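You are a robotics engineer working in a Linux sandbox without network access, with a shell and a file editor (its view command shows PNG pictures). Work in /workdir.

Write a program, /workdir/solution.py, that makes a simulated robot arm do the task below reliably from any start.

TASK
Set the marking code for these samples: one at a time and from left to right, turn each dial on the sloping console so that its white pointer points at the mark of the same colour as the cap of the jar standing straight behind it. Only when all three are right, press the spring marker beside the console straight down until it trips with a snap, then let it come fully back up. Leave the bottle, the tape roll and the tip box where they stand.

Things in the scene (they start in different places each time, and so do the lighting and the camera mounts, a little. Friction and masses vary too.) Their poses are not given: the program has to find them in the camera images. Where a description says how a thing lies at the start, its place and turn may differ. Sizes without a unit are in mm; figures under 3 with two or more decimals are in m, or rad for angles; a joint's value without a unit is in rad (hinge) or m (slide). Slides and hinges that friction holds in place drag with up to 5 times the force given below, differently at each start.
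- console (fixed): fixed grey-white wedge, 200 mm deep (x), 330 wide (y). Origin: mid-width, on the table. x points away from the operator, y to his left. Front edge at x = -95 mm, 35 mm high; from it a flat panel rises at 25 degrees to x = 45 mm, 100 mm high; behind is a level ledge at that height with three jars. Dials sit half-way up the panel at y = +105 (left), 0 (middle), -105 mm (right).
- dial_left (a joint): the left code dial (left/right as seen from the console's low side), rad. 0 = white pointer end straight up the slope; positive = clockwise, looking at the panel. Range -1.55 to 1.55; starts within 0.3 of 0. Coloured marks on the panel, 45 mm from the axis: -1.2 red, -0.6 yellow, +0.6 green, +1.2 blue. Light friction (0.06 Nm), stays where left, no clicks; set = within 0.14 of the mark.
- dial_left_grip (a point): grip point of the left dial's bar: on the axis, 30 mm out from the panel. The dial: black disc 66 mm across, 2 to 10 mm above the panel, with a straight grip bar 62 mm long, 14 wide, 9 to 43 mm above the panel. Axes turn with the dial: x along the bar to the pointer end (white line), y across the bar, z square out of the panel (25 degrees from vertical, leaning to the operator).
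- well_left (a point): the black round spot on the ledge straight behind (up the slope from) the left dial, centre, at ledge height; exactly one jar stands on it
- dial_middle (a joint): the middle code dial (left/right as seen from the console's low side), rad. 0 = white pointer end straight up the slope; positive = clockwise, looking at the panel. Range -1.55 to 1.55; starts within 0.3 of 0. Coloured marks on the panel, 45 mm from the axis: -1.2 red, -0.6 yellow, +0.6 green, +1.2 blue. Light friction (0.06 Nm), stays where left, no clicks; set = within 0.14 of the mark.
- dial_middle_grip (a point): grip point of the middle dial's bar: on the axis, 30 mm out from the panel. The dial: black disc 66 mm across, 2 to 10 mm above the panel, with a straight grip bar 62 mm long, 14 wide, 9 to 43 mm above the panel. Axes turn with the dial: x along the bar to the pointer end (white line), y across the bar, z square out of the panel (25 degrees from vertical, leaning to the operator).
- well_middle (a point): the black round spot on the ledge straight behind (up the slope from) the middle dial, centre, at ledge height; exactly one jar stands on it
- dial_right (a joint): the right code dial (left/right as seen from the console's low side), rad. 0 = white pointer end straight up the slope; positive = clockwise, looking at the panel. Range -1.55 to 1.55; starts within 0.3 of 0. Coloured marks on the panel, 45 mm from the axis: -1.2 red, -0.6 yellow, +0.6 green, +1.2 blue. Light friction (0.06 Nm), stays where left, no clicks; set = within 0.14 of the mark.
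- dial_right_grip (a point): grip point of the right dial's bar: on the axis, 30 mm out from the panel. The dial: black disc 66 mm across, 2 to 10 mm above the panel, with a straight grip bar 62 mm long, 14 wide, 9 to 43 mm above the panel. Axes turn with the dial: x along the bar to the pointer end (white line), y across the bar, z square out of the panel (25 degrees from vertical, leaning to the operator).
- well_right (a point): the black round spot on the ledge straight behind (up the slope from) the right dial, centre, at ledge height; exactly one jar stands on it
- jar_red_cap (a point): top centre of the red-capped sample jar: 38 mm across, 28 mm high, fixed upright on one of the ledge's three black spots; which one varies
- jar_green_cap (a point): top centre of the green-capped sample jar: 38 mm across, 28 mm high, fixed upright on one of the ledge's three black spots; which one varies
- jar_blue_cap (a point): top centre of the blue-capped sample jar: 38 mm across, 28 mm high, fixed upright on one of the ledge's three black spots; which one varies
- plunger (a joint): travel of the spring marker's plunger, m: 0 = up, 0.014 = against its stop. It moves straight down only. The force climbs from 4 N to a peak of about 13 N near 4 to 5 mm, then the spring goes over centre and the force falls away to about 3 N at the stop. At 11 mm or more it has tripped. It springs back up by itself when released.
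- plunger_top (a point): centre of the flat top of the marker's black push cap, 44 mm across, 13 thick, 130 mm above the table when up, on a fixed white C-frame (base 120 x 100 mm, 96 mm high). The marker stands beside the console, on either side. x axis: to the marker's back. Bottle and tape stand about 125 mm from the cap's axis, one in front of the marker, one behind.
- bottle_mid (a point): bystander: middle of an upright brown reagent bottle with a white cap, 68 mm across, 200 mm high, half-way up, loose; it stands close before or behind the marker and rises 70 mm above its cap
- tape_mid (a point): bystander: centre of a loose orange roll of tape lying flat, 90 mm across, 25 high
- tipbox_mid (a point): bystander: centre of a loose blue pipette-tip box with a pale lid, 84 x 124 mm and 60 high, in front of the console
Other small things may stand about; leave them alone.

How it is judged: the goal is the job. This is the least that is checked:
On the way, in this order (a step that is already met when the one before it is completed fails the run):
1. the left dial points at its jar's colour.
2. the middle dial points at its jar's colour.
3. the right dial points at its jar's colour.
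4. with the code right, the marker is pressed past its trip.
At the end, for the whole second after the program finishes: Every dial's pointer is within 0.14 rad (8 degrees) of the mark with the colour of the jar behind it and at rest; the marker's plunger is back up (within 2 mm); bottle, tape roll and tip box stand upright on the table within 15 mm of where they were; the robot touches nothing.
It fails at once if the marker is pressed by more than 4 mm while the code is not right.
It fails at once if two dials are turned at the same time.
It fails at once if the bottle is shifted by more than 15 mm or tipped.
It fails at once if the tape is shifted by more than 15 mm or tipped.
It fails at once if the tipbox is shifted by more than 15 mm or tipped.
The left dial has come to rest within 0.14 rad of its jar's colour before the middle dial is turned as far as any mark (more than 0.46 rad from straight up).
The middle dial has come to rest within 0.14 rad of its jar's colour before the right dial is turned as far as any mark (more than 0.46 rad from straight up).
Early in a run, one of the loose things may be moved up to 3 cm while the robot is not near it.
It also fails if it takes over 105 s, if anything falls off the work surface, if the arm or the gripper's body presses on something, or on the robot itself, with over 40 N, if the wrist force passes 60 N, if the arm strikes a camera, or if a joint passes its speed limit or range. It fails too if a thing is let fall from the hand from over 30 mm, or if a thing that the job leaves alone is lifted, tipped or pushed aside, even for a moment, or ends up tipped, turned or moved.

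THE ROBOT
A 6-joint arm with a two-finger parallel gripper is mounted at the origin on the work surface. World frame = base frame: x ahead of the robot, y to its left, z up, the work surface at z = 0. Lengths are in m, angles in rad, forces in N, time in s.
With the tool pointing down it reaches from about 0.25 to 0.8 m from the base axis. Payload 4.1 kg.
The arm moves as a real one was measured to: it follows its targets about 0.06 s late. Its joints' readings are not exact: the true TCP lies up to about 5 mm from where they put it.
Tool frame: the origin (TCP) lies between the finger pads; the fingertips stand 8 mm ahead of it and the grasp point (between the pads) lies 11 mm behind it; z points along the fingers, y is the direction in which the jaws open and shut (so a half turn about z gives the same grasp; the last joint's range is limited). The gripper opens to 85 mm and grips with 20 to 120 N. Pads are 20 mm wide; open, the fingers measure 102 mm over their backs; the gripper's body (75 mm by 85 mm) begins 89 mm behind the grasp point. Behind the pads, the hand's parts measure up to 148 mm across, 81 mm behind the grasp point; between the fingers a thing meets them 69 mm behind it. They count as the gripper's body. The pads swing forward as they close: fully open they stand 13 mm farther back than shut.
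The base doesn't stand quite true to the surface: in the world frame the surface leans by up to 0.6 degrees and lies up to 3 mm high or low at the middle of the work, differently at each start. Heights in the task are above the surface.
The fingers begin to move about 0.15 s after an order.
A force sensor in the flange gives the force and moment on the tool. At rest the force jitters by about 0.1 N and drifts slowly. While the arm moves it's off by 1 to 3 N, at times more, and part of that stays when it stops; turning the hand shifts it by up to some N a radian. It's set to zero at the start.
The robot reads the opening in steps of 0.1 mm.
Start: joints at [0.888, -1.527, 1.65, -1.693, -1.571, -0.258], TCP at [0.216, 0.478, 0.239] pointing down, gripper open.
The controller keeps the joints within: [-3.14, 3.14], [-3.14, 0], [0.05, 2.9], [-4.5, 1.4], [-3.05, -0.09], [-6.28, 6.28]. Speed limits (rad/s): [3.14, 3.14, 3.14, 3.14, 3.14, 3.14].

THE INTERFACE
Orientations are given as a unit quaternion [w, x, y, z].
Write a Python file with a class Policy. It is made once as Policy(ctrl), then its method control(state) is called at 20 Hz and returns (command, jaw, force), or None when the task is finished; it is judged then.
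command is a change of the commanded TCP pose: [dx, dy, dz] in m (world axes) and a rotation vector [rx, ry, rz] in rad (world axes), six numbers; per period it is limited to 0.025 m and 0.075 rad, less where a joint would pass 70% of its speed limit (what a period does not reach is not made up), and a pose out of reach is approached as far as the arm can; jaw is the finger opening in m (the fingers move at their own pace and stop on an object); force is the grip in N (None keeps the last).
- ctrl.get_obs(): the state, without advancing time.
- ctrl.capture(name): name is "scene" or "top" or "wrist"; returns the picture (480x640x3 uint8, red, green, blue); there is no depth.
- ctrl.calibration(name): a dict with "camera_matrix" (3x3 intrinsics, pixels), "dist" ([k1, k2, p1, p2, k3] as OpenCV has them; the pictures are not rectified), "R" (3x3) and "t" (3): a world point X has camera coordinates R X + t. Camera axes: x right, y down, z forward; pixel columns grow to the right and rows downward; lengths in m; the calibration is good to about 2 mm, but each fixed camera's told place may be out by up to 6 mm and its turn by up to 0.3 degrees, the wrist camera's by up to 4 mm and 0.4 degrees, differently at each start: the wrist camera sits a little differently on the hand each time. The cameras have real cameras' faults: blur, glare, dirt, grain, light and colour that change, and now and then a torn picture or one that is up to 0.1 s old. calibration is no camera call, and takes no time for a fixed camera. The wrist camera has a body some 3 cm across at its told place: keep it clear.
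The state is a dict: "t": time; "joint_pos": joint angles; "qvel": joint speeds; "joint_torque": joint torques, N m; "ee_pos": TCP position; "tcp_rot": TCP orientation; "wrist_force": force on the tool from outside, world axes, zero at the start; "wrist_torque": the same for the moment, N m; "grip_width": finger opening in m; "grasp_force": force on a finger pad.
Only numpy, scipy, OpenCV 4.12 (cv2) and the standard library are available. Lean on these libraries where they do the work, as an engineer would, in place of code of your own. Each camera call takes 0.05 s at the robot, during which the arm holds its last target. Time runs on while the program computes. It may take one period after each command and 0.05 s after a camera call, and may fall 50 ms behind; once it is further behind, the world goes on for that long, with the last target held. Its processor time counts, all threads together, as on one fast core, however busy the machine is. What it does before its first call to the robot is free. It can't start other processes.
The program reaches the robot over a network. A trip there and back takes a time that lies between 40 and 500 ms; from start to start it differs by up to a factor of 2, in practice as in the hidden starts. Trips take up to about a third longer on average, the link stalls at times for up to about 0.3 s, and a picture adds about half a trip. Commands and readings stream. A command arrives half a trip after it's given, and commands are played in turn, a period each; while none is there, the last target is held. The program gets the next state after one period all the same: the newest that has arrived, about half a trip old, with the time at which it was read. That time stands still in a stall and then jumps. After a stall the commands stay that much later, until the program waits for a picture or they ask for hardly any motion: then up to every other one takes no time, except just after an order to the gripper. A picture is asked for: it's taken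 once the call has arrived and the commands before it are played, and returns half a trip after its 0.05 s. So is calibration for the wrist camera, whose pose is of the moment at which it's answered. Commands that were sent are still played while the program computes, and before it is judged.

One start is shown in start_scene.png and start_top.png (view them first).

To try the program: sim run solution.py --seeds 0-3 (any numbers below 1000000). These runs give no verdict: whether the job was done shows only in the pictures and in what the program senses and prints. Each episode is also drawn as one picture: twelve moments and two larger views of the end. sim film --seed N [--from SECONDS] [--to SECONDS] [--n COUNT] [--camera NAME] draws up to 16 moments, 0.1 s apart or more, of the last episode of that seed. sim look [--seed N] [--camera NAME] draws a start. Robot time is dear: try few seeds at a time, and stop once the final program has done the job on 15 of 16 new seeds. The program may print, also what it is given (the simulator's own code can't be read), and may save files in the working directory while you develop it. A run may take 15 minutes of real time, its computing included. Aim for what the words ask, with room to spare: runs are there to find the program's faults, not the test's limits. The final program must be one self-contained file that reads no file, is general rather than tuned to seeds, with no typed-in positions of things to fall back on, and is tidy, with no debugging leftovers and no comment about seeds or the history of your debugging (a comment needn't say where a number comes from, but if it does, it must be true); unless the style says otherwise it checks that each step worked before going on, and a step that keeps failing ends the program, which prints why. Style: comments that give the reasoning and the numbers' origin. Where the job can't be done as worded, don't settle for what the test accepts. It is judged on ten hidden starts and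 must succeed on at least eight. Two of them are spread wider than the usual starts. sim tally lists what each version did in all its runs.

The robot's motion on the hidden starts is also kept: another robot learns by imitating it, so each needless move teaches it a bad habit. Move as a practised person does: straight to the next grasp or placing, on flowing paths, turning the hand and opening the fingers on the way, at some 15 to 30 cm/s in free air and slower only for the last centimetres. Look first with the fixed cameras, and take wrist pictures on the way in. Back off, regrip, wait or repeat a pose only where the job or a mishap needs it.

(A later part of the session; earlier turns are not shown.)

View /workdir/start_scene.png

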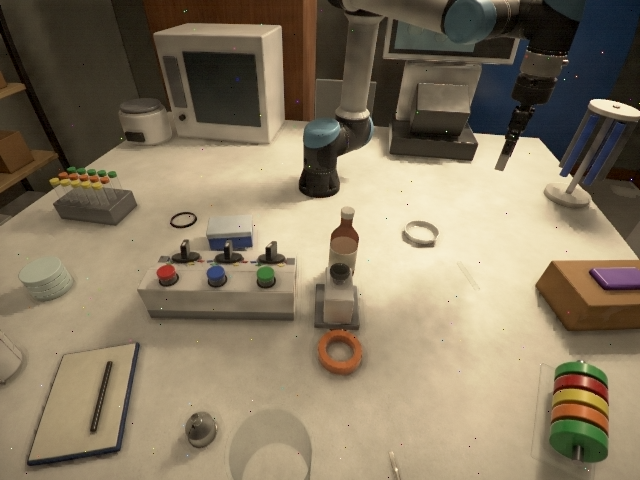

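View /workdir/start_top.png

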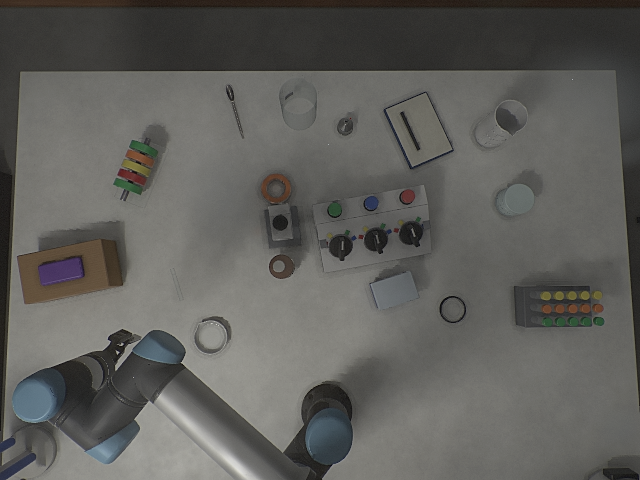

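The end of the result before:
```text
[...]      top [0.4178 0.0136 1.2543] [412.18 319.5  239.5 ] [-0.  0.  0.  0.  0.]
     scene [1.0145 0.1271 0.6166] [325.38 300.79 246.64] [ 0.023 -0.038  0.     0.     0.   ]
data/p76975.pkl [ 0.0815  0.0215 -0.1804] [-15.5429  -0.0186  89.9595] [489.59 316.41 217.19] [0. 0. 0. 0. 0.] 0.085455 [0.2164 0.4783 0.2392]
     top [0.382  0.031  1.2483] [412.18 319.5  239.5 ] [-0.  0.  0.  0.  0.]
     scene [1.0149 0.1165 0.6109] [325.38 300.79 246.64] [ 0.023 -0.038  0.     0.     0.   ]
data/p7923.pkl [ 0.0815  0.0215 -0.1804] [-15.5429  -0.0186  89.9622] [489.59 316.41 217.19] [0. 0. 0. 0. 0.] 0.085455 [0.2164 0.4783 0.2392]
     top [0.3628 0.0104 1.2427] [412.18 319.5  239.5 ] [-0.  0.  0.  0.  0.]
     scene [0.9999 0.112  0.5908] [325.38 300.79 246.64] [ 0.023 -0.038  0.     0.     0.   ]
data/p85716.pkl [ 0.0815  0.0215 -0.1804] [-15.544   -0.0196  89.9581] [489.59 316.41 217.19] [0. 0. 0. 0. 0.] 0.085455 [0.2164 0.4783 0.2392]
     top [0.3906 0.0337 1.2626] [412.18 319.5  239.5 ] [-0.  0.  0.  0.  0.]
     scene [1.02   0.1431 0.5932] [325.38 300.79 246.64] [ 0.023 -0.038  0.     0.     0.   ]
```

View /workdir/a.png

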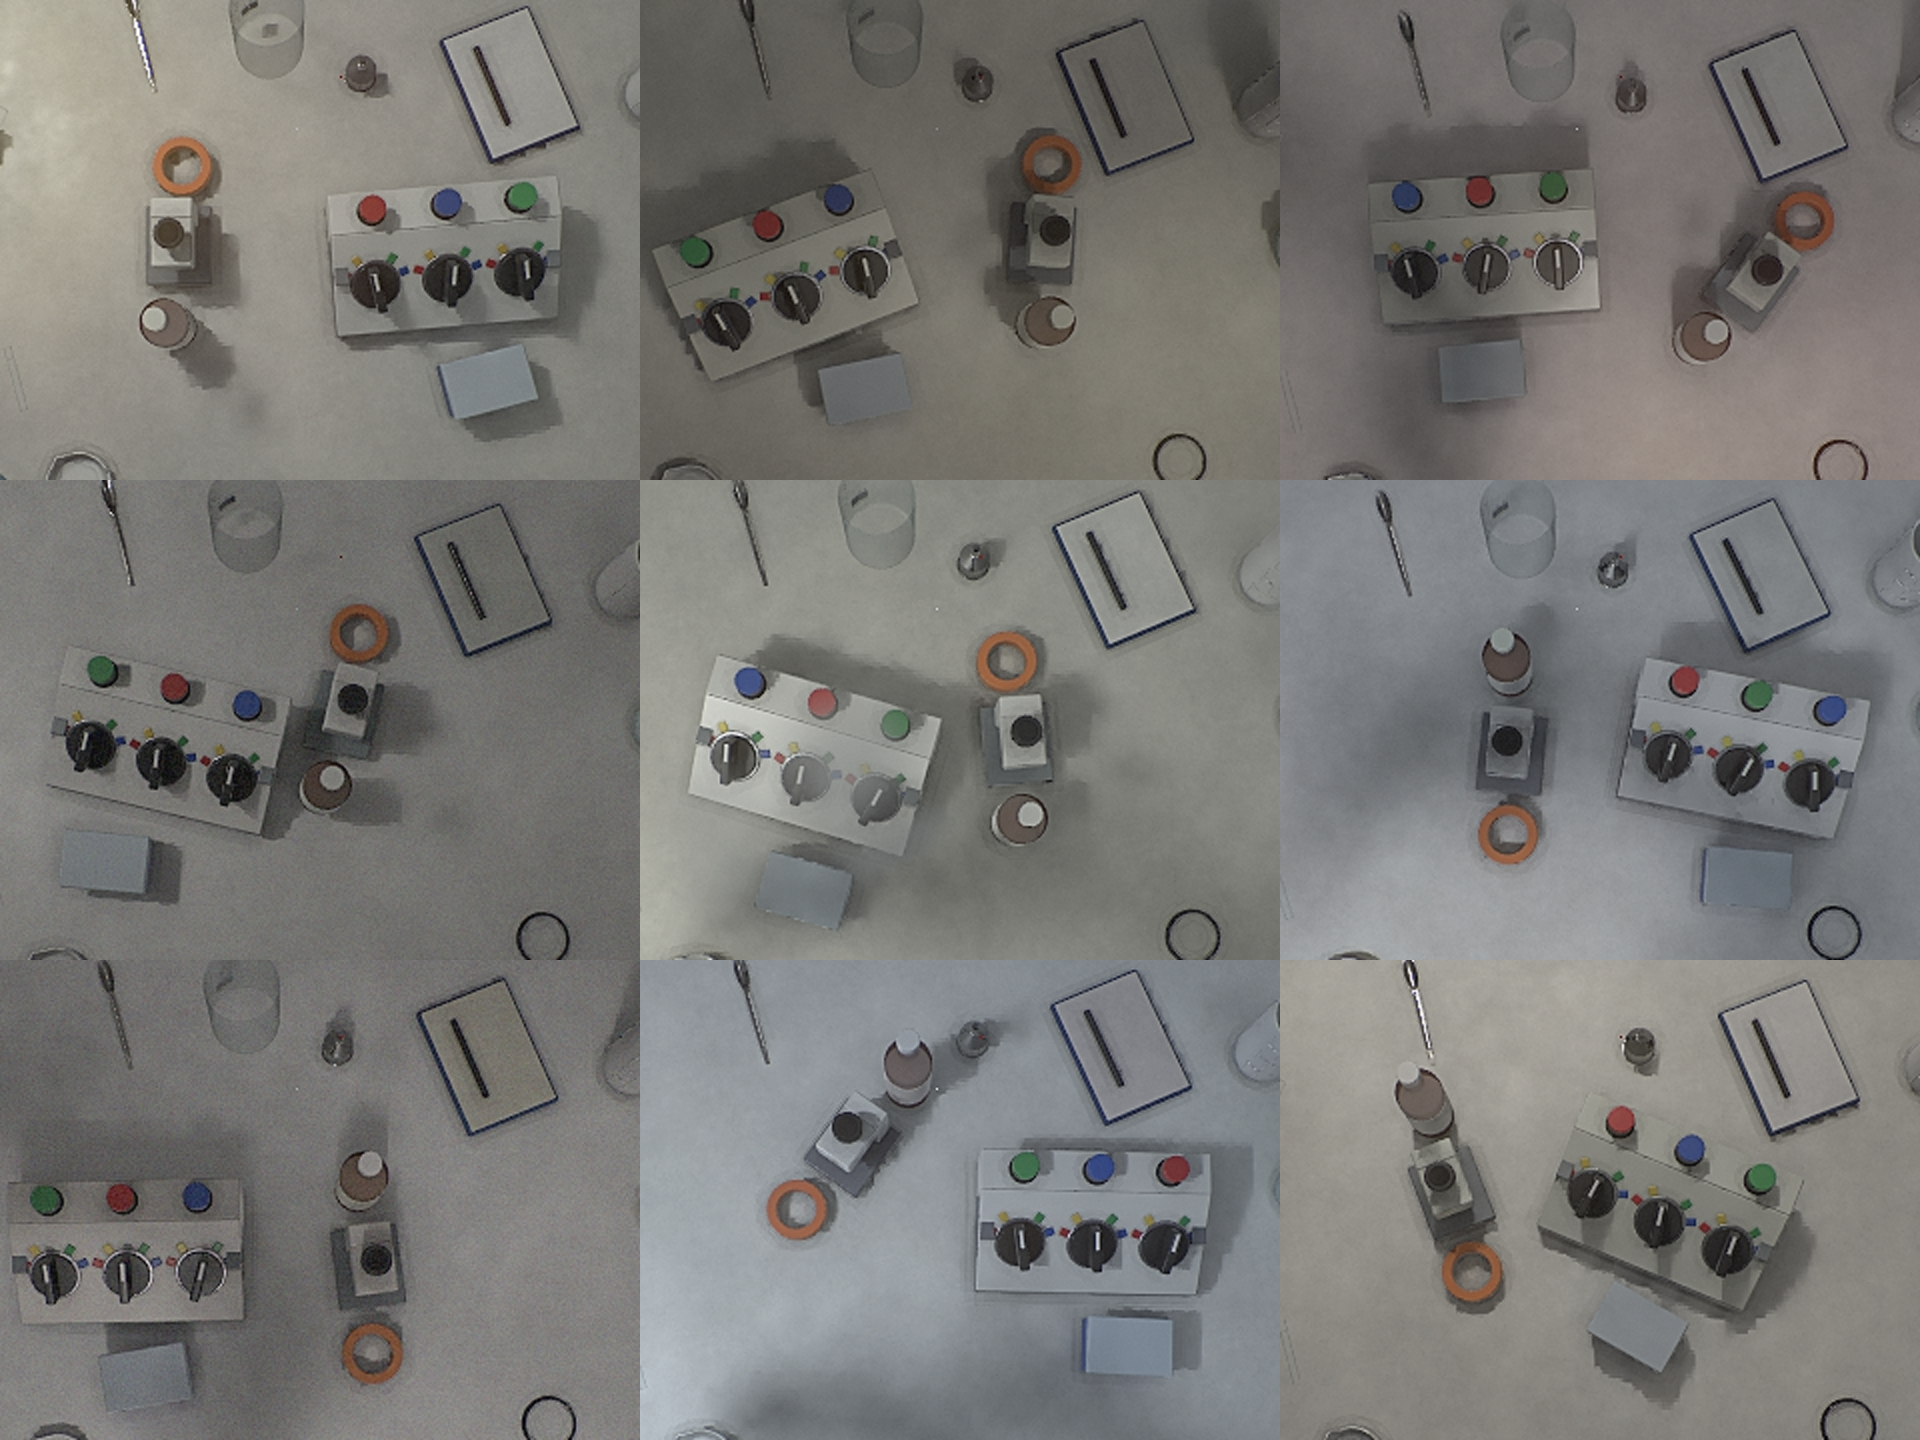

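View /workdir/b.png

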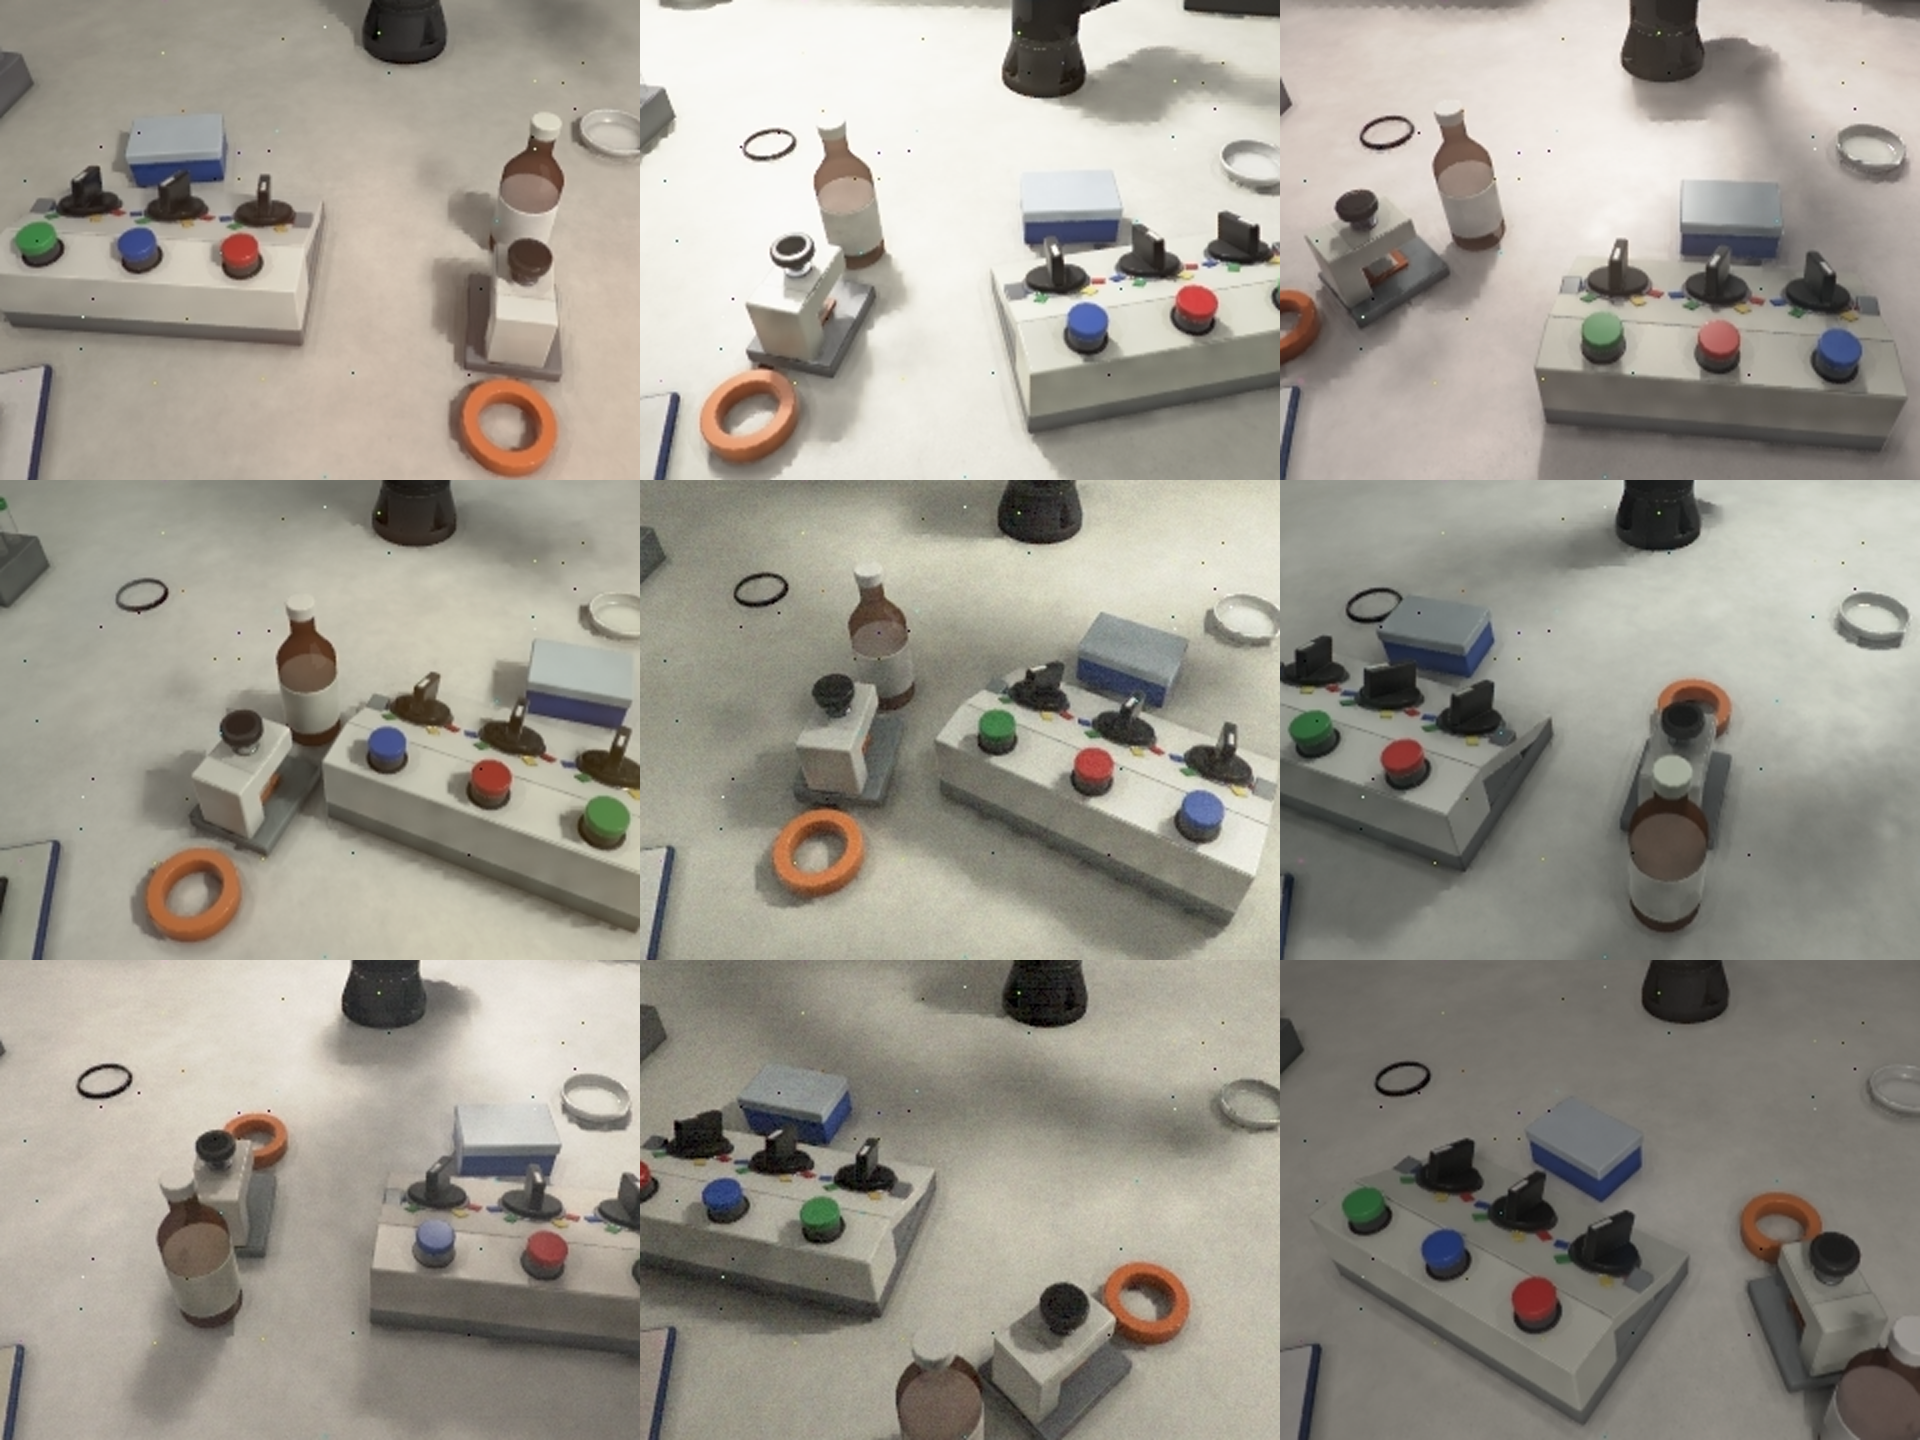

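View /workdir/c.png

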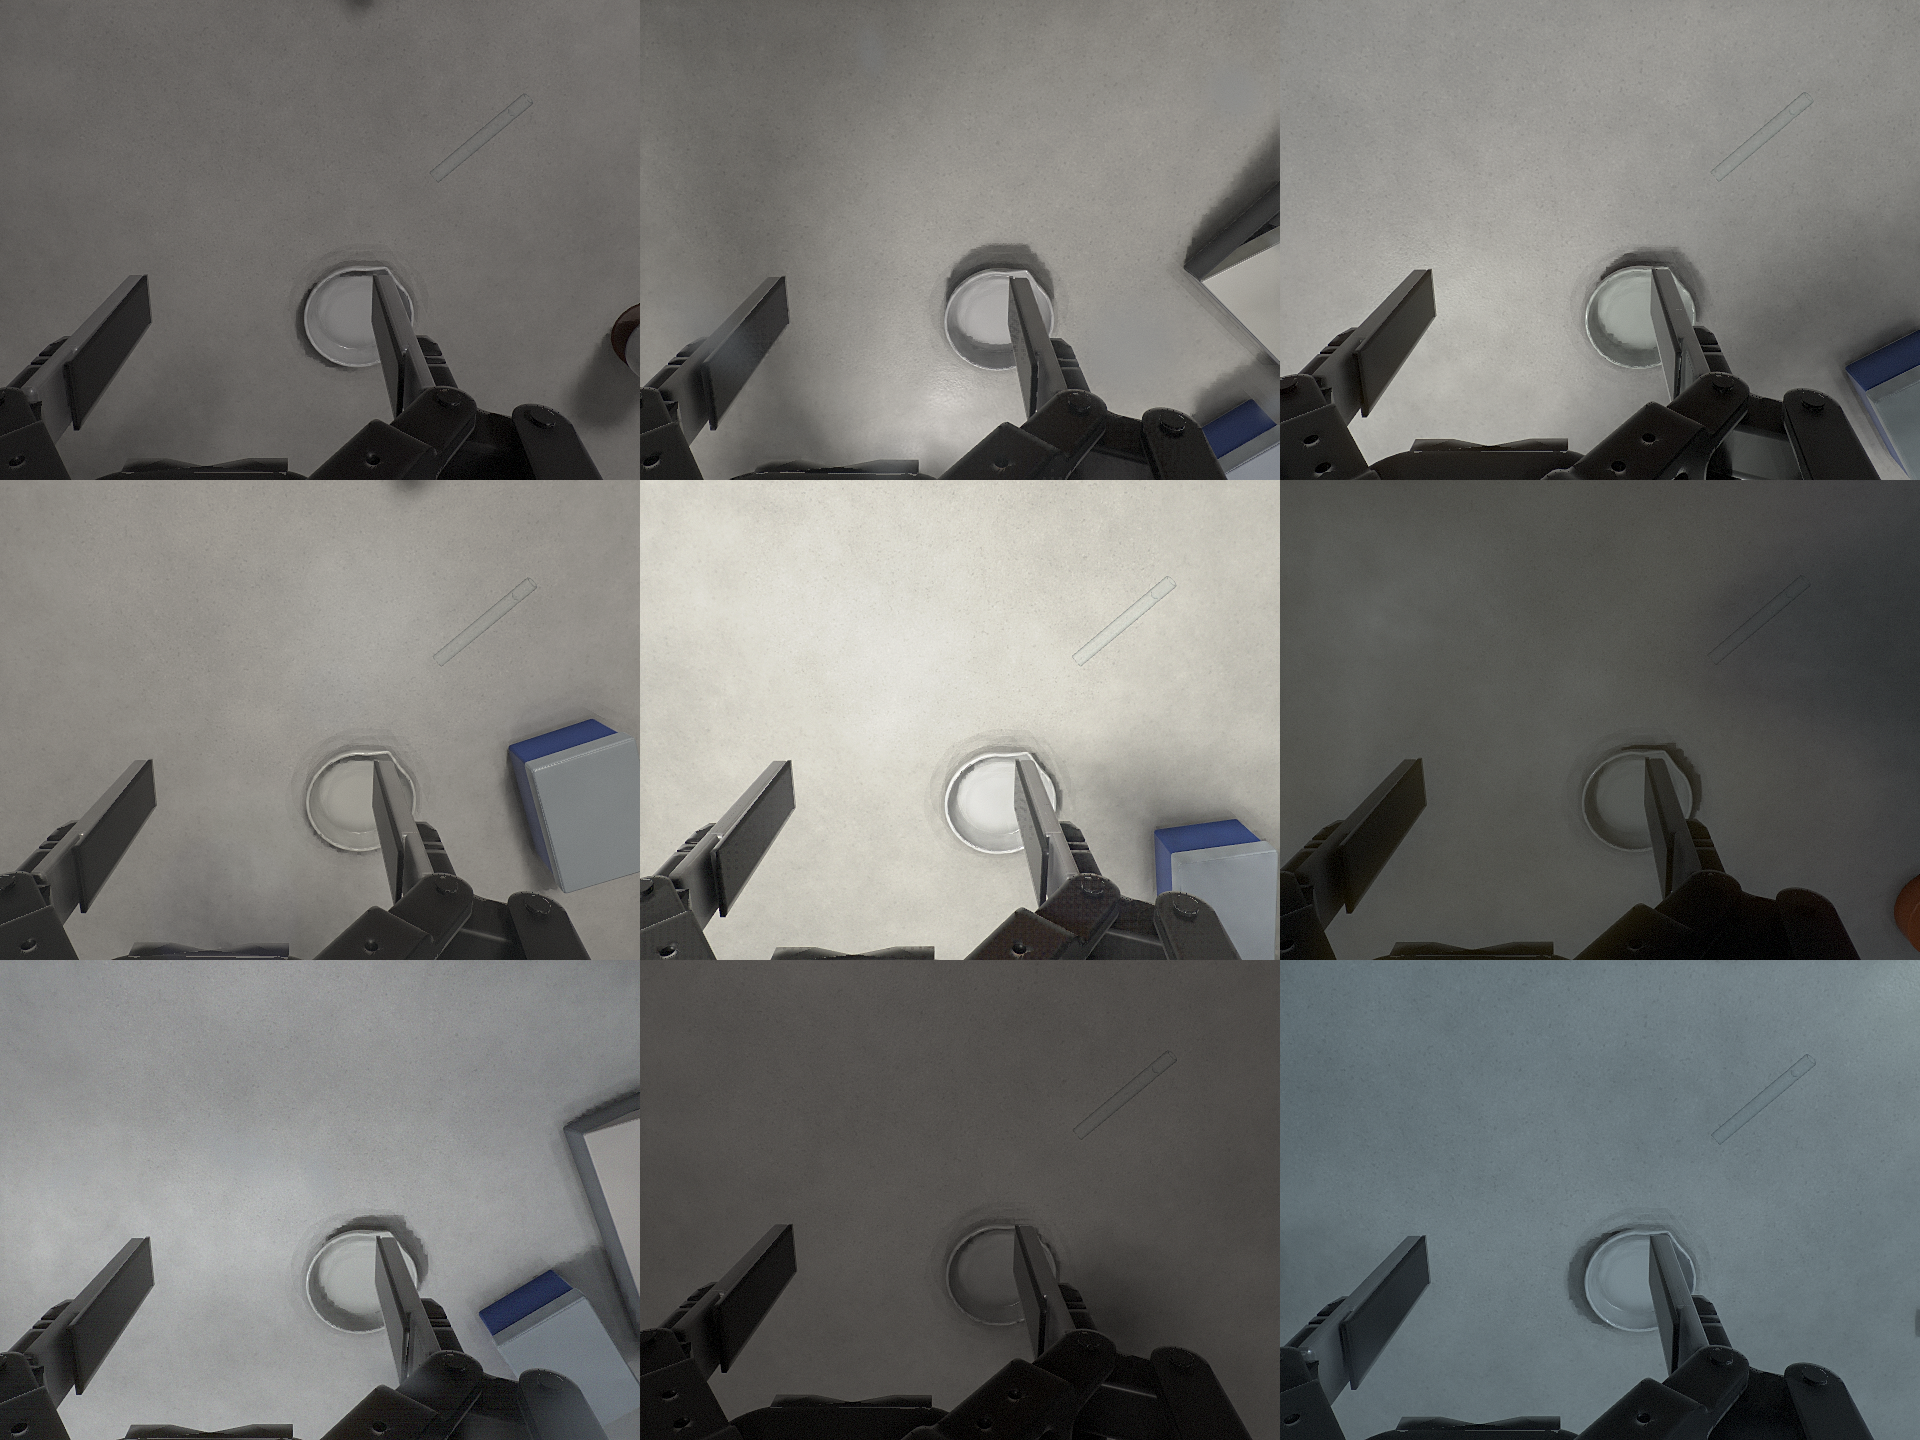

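```bash
cd /workdir; python3 - <<'E'
import os
m=dict(zip(range(10),"50342 73544 47543 19977 27672 76975 75561 7923 27257 85716".split()))
for k,v in m.items(): os.rename(f'data/p{v}.pkl',f'data/s{k}.pkl')
E
cat > vis.py <<'E'
import itertools
import cv2
import numpy as np
from scipy.optimize import least_squares
from scipy.spatial.transform import Rotation

DIAL_Y = (0.105, 0.0, -0.105)
JAR_TOP, JAR_RADIUS, JAR_X = 0.128, 0.019, 0.075
CAP_TOP, CAP_RADIUS = 0.130, 0.022

class Camera:
    def __init__(self, K, dist, R, t):
        self.K, self.dist, self.R, self.t = (np.asarray(a, float) for a in (K, dist, R, t))
    @classmethod
    def told(cls, cal):
        return cls(cal["camera_matrix"], cal["dist"], cal["R"], cal["t"])
    def project(self, points):
        points = np.asarray(points, float)
        local = points.reshape(-1, 3) @ self.R.T + self.t
        xy = local[:, :2] / np.maximum(local[:, 2:], 1e-3)
        r2 = np.minimum((xy ** 2).sum(1, keepdims=True), 2.0)
        xy = xy * (1 + self.dist[0] * r2 + self.dist[1] * r2 ** 2)
        return (xy * self.K.diagonal()[:2] + self.K[:2, 2]).reshape(points.shape[:-1] + (2,))

def sample(image, pixels):
    pixels = np.asarray(pixels, np.float32)
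    return cv2.remap(image, pixels, None, cv2.INTER_LINEAR, borderMode=cv2.BORDER_REPLICATE)

CELL = 0.003
MAP_X, MAP_Y = np.arange(0.15, 0.95, CELL), np.arange(-0.65, 0.65, CELL)
MAP_XY = np.stack(np.meshgrid(MAP_X, MAP_Y, indexing="ij"), -1)

def plan_view(image, camera, height):
    points = np.dstack([MAP_XY, np.full(MAP_XY.shape[:2], height)])
    view = np.log(sample(image, camera.project(points)).astype(np.float32) + 8)
    return view - np.median(view[::4, ::4].reshape(-1, 3), 0)

def ring_mean(channel, inner, outer):
    n = int(outer / CELL) + 1
    radius = np.hypot(*np.mgrid[-n:n + 1, -n:n + 1]) * CELL
    kernel = ((radius >= inner) & (radius <= outer)).astype(np.float32)
    return cv2.filter2D(channel, -1, kernel / kernel.sum(), borderType=cv2.BORDER_REPLICATE)

def peaks(score, count):
    rows, cols = np.nonzero(score == cv2.dilate(score, np.ones((11, 11))))
    best = np.argsort(-score[rows, cols])[:count]
    return [(MAP_XY[rows[i], cols[i]], score[rows[i], cols[i]]) for i in best]

def hue_strength(view, colour):
    r, g, b = cv2.split(view)
    return {"red": r - np.maximum(g, b) - np.abs(g - b), "green": g - np.maximum(r, b), "blue": b - np.maximum(r, g),
            "orange": np.minimum(r - g, 2*(g - b)), "yellow": np.minimum(r, g) - b}[colour]

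def find_console(image, camera):
    view = plan_view(image, camera, JAR_TOP)
    names = ("red", "green", "blue")
    spots = []
    for colour in names:
        hue = np.clip(hue_strength(view, colour), 0, 0.4)
        spots.append(peaks(ring_mean(hue, 0, JAR_RADIUS) - ring_mean(hue, 0.023, 0.032), 6))
    best = None
    for trio in itertools.product(*spots):
        xy = np.array([p for p, _ in trio])
        order = np.argsort(-xy[:, 1])
        left, middle, right = xy[order]
        misfit = np.hypot(np.linalg.norm(left - right) - 0.21, np.linalg.norm((left + right) / 2 - middle))
        score = min(s for _, s in trio)
        if misfit < 0.015 and (best is None or score > best[0]):
            best = score, xy.mean(0), left - right, [names[i] for i in order], misfit
    return best

def dark_disc(image, camera):
    grey = plan_view(image, camera, CAP_TOP).mean(2)
    inside = ring_mean(grey, 0, CAP_RADIUS - 0.003)
    n = 11
    y, x = np.mgrid[-n:n + 1, -n:n + 1] * CELL
    steps = []
    for a in np.arange(8) * np.pi / 4:
        k = (np.hypot(x - 0.028 * np.cos(a), y - 0.028 * np.sin(a)) < 0.005).astype(np.float32)
        steps.append(cv2.filter2D(grey, -1, k / k.sum(), borderType=cv2.BORDER_REPLICATE) - inside)
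    return np.sqrt(np.clip(steps, 0, 1)).mean(0)

def find_tape(image, camera):
    hue = np.clip(hue_strength(plan_view(image, camera, 0.02), "orange"), 0, 0.4)
    return peaks(ring_mean(hue, 0.031, 0.044) - ring_mean(hue, 0, 0.022) - ring_mean(hue, 0.052, 0.062), 2)
E
cat > t1.py <<'E'
from vis import *
import pickle,time
np.set_printoptions(precision=3,suppress=True,linewidth=200)
O=[]
for s in range(10):
    d=pickle.load(open(f'data/s{s}.pkl','rb')); t=time.time()
    T,S=Camera.told(d['top_cal']),Camera.told(d['scene_cal'])
    a=find_console(d['top'],T); b=find_console(d['scene'],S)
    print(s,a,'\n ',b)
    A=dark_disc(d['top'],T);B=dark_disc(d['scene'],S)
    print('  ',find_tape(d['top'],T))
    print('  ',[(p,round(float(v),2)) for p,v in peaks(A+cv2.dilate(B,np.ones((7,7))),4)],time.time()-t)
    O.append(np.hstack([A,B]))
cv2.imwrite('a.png',np.vstack([np.hstack(O[i:i+2]) for i in range(0,10,2)])*255)
E
python3 t1.py
```

```text
0 (np.float32(0.15057862), array([0.624, 0.149]), array([0.06 , 0.201]), ['blue', 'red', 'green'], np.float64(0.0015184280281819724)) 
  (np.float32(0.32712704), array([0.615, 0.146]), array([0.06 , 0.201]), ['blue', 'red', 'green'], np.float64(0.0015184280281819724))
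   [(array([ 0.708, -0.116]), np.float32(0.3536281)), (array([0.804, 0.553]), np.float32(0.05971662))]
   [(array([ 0.582, -0.128]), 1.78), (array([0.651, 0.244]), 1.47), (array([0.591, 0.046]), 1.31), (array([0.579, 0.256]), 1.28)] 0.39845848083496094
1 (np.float32(0.30860984), array([ 0.626, -0.248]), array([0.045, 0.204]), ['red', 'green', 'blue'], np.float64(0.0018575771557143117)) 
  (np.float32(0.32603016), array([ 0.644, -0.252]), array([0.045, 0.201]), ['red', 'green', 'blue'], np.float64(0.004549151062535224))
   [(array([0.444, 0.109]), np.float32(0.3186294)), (array([0.732, 0.58 ]), np.float32(0.0661868))]
   [(array([0.57, 0.1 ]), 1.76), (array([0.732, 0.487]), 1.24), (array([ 0.531, -0.299]), 1.21), (array([ 0.675, -0.236]), 1.2)] 0.3989131450653076
2 (np.float32(0.27510855), array([0.647, 0.169]), array([0.045, 0.204]), ['green', 'red', 'blue'], np.float64(0.001857577155714222)) 
  (np.float32(0.33044407), array([0.645, 0.17 ]), array([0.042, 0.201]), ['green', 'red', 'blue'], np.float64(0.004894344533855313))
   [(array([ 0.762, -0.101]), np.float32(0.36886847)), (array([0.798, 0.532]), np.float32(0.05362714))]
   [(array([ 0.636, -0.08 ]), 1.88), (array([0.645, 0.163]), 1.47), (array([0.558, 0.265]), 1.47), (array([0.666, 0.265]), 1.42)] 0.3758983612060547
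3 (np.float32(0.3189945), array([ 0.638, -0.188]), array([-0.021,  0.21 ]), ['red', 'blue', 'green'], np.float64(0.0018294867350567004)) 
  (np.float32(0.34033087), array([ 0.645, -0.179]), array([-0.024,  0.204]), ['red', 'blue', 'green'], np.float64(0.004593086776515515))
   [(array([0.708, 0.196]), np.float32(0.26116785)), (array([0.666, 0.571]), np.float32(0.04233607))]
   [(array([0.585, 0.196]), 1.66), (array([ 0.624, -0.083]), 1.31), (array([ 0.636, -0.185]), 1.24), (array([ 0.645, -0.287]), 1.23)] 0.3944108486175537
4 (np.float32(0.29956707), array([0.672, 0.151]), array([-0.018,  0.21 ]), ['blue', 'red', 'green'], np.float64(0.0007700168430037624)) 
  (np.float32(0.18923002), array([0.676, 0.154]), array([-0.018,  0.21 ]), ['blue', 'red', 'green'], np.float64(0.003097244894823381))
   [(array([ 0.657, -0.335]), np.float32(0.36455306)), (array([0.795, 0.547]), np.float32(0.06939863))]
   [(array([ 0.564, -0.251]), 1.69), (array([0.684, 0.151]), 1.21), (array([0.693, 0.052]), 1.16), (array([0.675, 0.247]), 1.14)] 0.43420934677124023
5 (np.float32(0.30737162), array([ 0.629, -0.232]), array([0.009, 0.207]), ['green', 'blue', 'red'], np.float64(0.003516373820668347)) 
  (np.float32(0.33333886), array([ 0.642, -0.231]), array([0.006, 0.207]), ['green', 'blue', 'red'], np.float64(0.003276572702005129))
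   [(array([0.594, 0.202]), np.float32(0.34604225)), (array([0.801, 0.553]), np.float32(0.05465517))]
   [(array([0.69 , 0.118]), 1.84), (array([ 0.54 , -0.245]), 1.34), (array([ 0.624, -0.332]), 1.27), (array([ 0.543, -0.314]), 1.21)] 0.37180042266845703
6 (np.float32(0.30243698), array([0.603, 0.235]), array([-0.006,  0.21 ]), ['green', 'red', 'blue'], np.float64(8.569680013933989e-05)) 
  (np.float32(0.2171597), array([0.61 , 0.238]), array([-0.009,  0.21 ]), ['green', 'red', 'blue'], np.float64(0.0015123358618606708))
   [(array([ 0.393, -0.125]), np.float32(0.35017955)), (array([0.792, 0.55 ]), np.float32(0.06727359))]
   [(array([ 0.522, -0.116]), 1.82), (array([0.6  , 0.334]), 1.29), (array([0.6  , 0.229]), 1.25), (array([0.48 , 0.226]), 1.22)] 0.3761453628540039
7 (np.float32(0.29505873), array([ 0.67 , -0.137]), array([0.075, 0.192]), ['red', 'blue', 'green'], np.float64(0.004151834900197779)) 
  (np.float32(0.3357768), array([ 0.673, -0.131]), array([0.075, 0.192]), ['red', 'blue', 'green'], np.float64(0.004151834900197739))
   [(array([0.504, 0.172]), np.float32(0.33509997)), (array([0.801, 0.559]), np.float32(0.05368927))]
   [(array([0.621, 0.205]), 1.78), (array([ 0.546, -0.17 ]), 1.38), (array([ 0.702, -0.041]), 1.28), (array([0.618, 0.019]), 1.24)] 0.40732693672180176
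8 (np.float32(0.28860232), array([0.612, 0.224]), array([-0.078,  0.195]), ['green', 'red', 'blue'], np.float64(0.0015001530378011372)) 
  (np.float32(0.33530924), array([0.626, 0.225]), array([-0.075,  0.189]), ['green', 'red', 'blue'], np.float64(0.006992385696889248))
   [(array([ 0.735, -0.188]), np.float32(0.34811586)), (array([0.738, 0.568]), np.float32(0.06682925))]
   [(array([ 0.618, -0.173]), 1.7), (array([0.627, 0.112]), 1.32), (array([0.501, 0.262]), 1.21), (array([0.504, 0.28 ]), 1.21)] 0.4280433654785156
9 (np.float32(0.30545515), array([ 0.691, -0.137]), array([-0.033,  0.204]), ['green', 'red', 'blue'], np.float64(0.0036687735764967104)) 
  (np.float32(0.3215313), array([ 0.689, -0.134]), array([-0.033,  0.204]), ['green', 'red', 'blue'], np.float64(0.0036687735764967104))
   [(array([0.534, 0.112]), np.float32(0.3600783)), (array([0.804, 0.55 ]), np.float32(0.052944925))]
   [(array([0.654, 0.106]), 1.83), (array([ 0.69 , -0.134]), 1.36), (array([ 0.579, -0.125]), 1.35), (array([ 0.582, -0.068]), 1.34)] 0.437915563583374
[ WARN:0@4.748] global loadsave.cpp:1063 imwrite_ Unsupported depth image for selected encoder is fallbacked to CV_8U.
```

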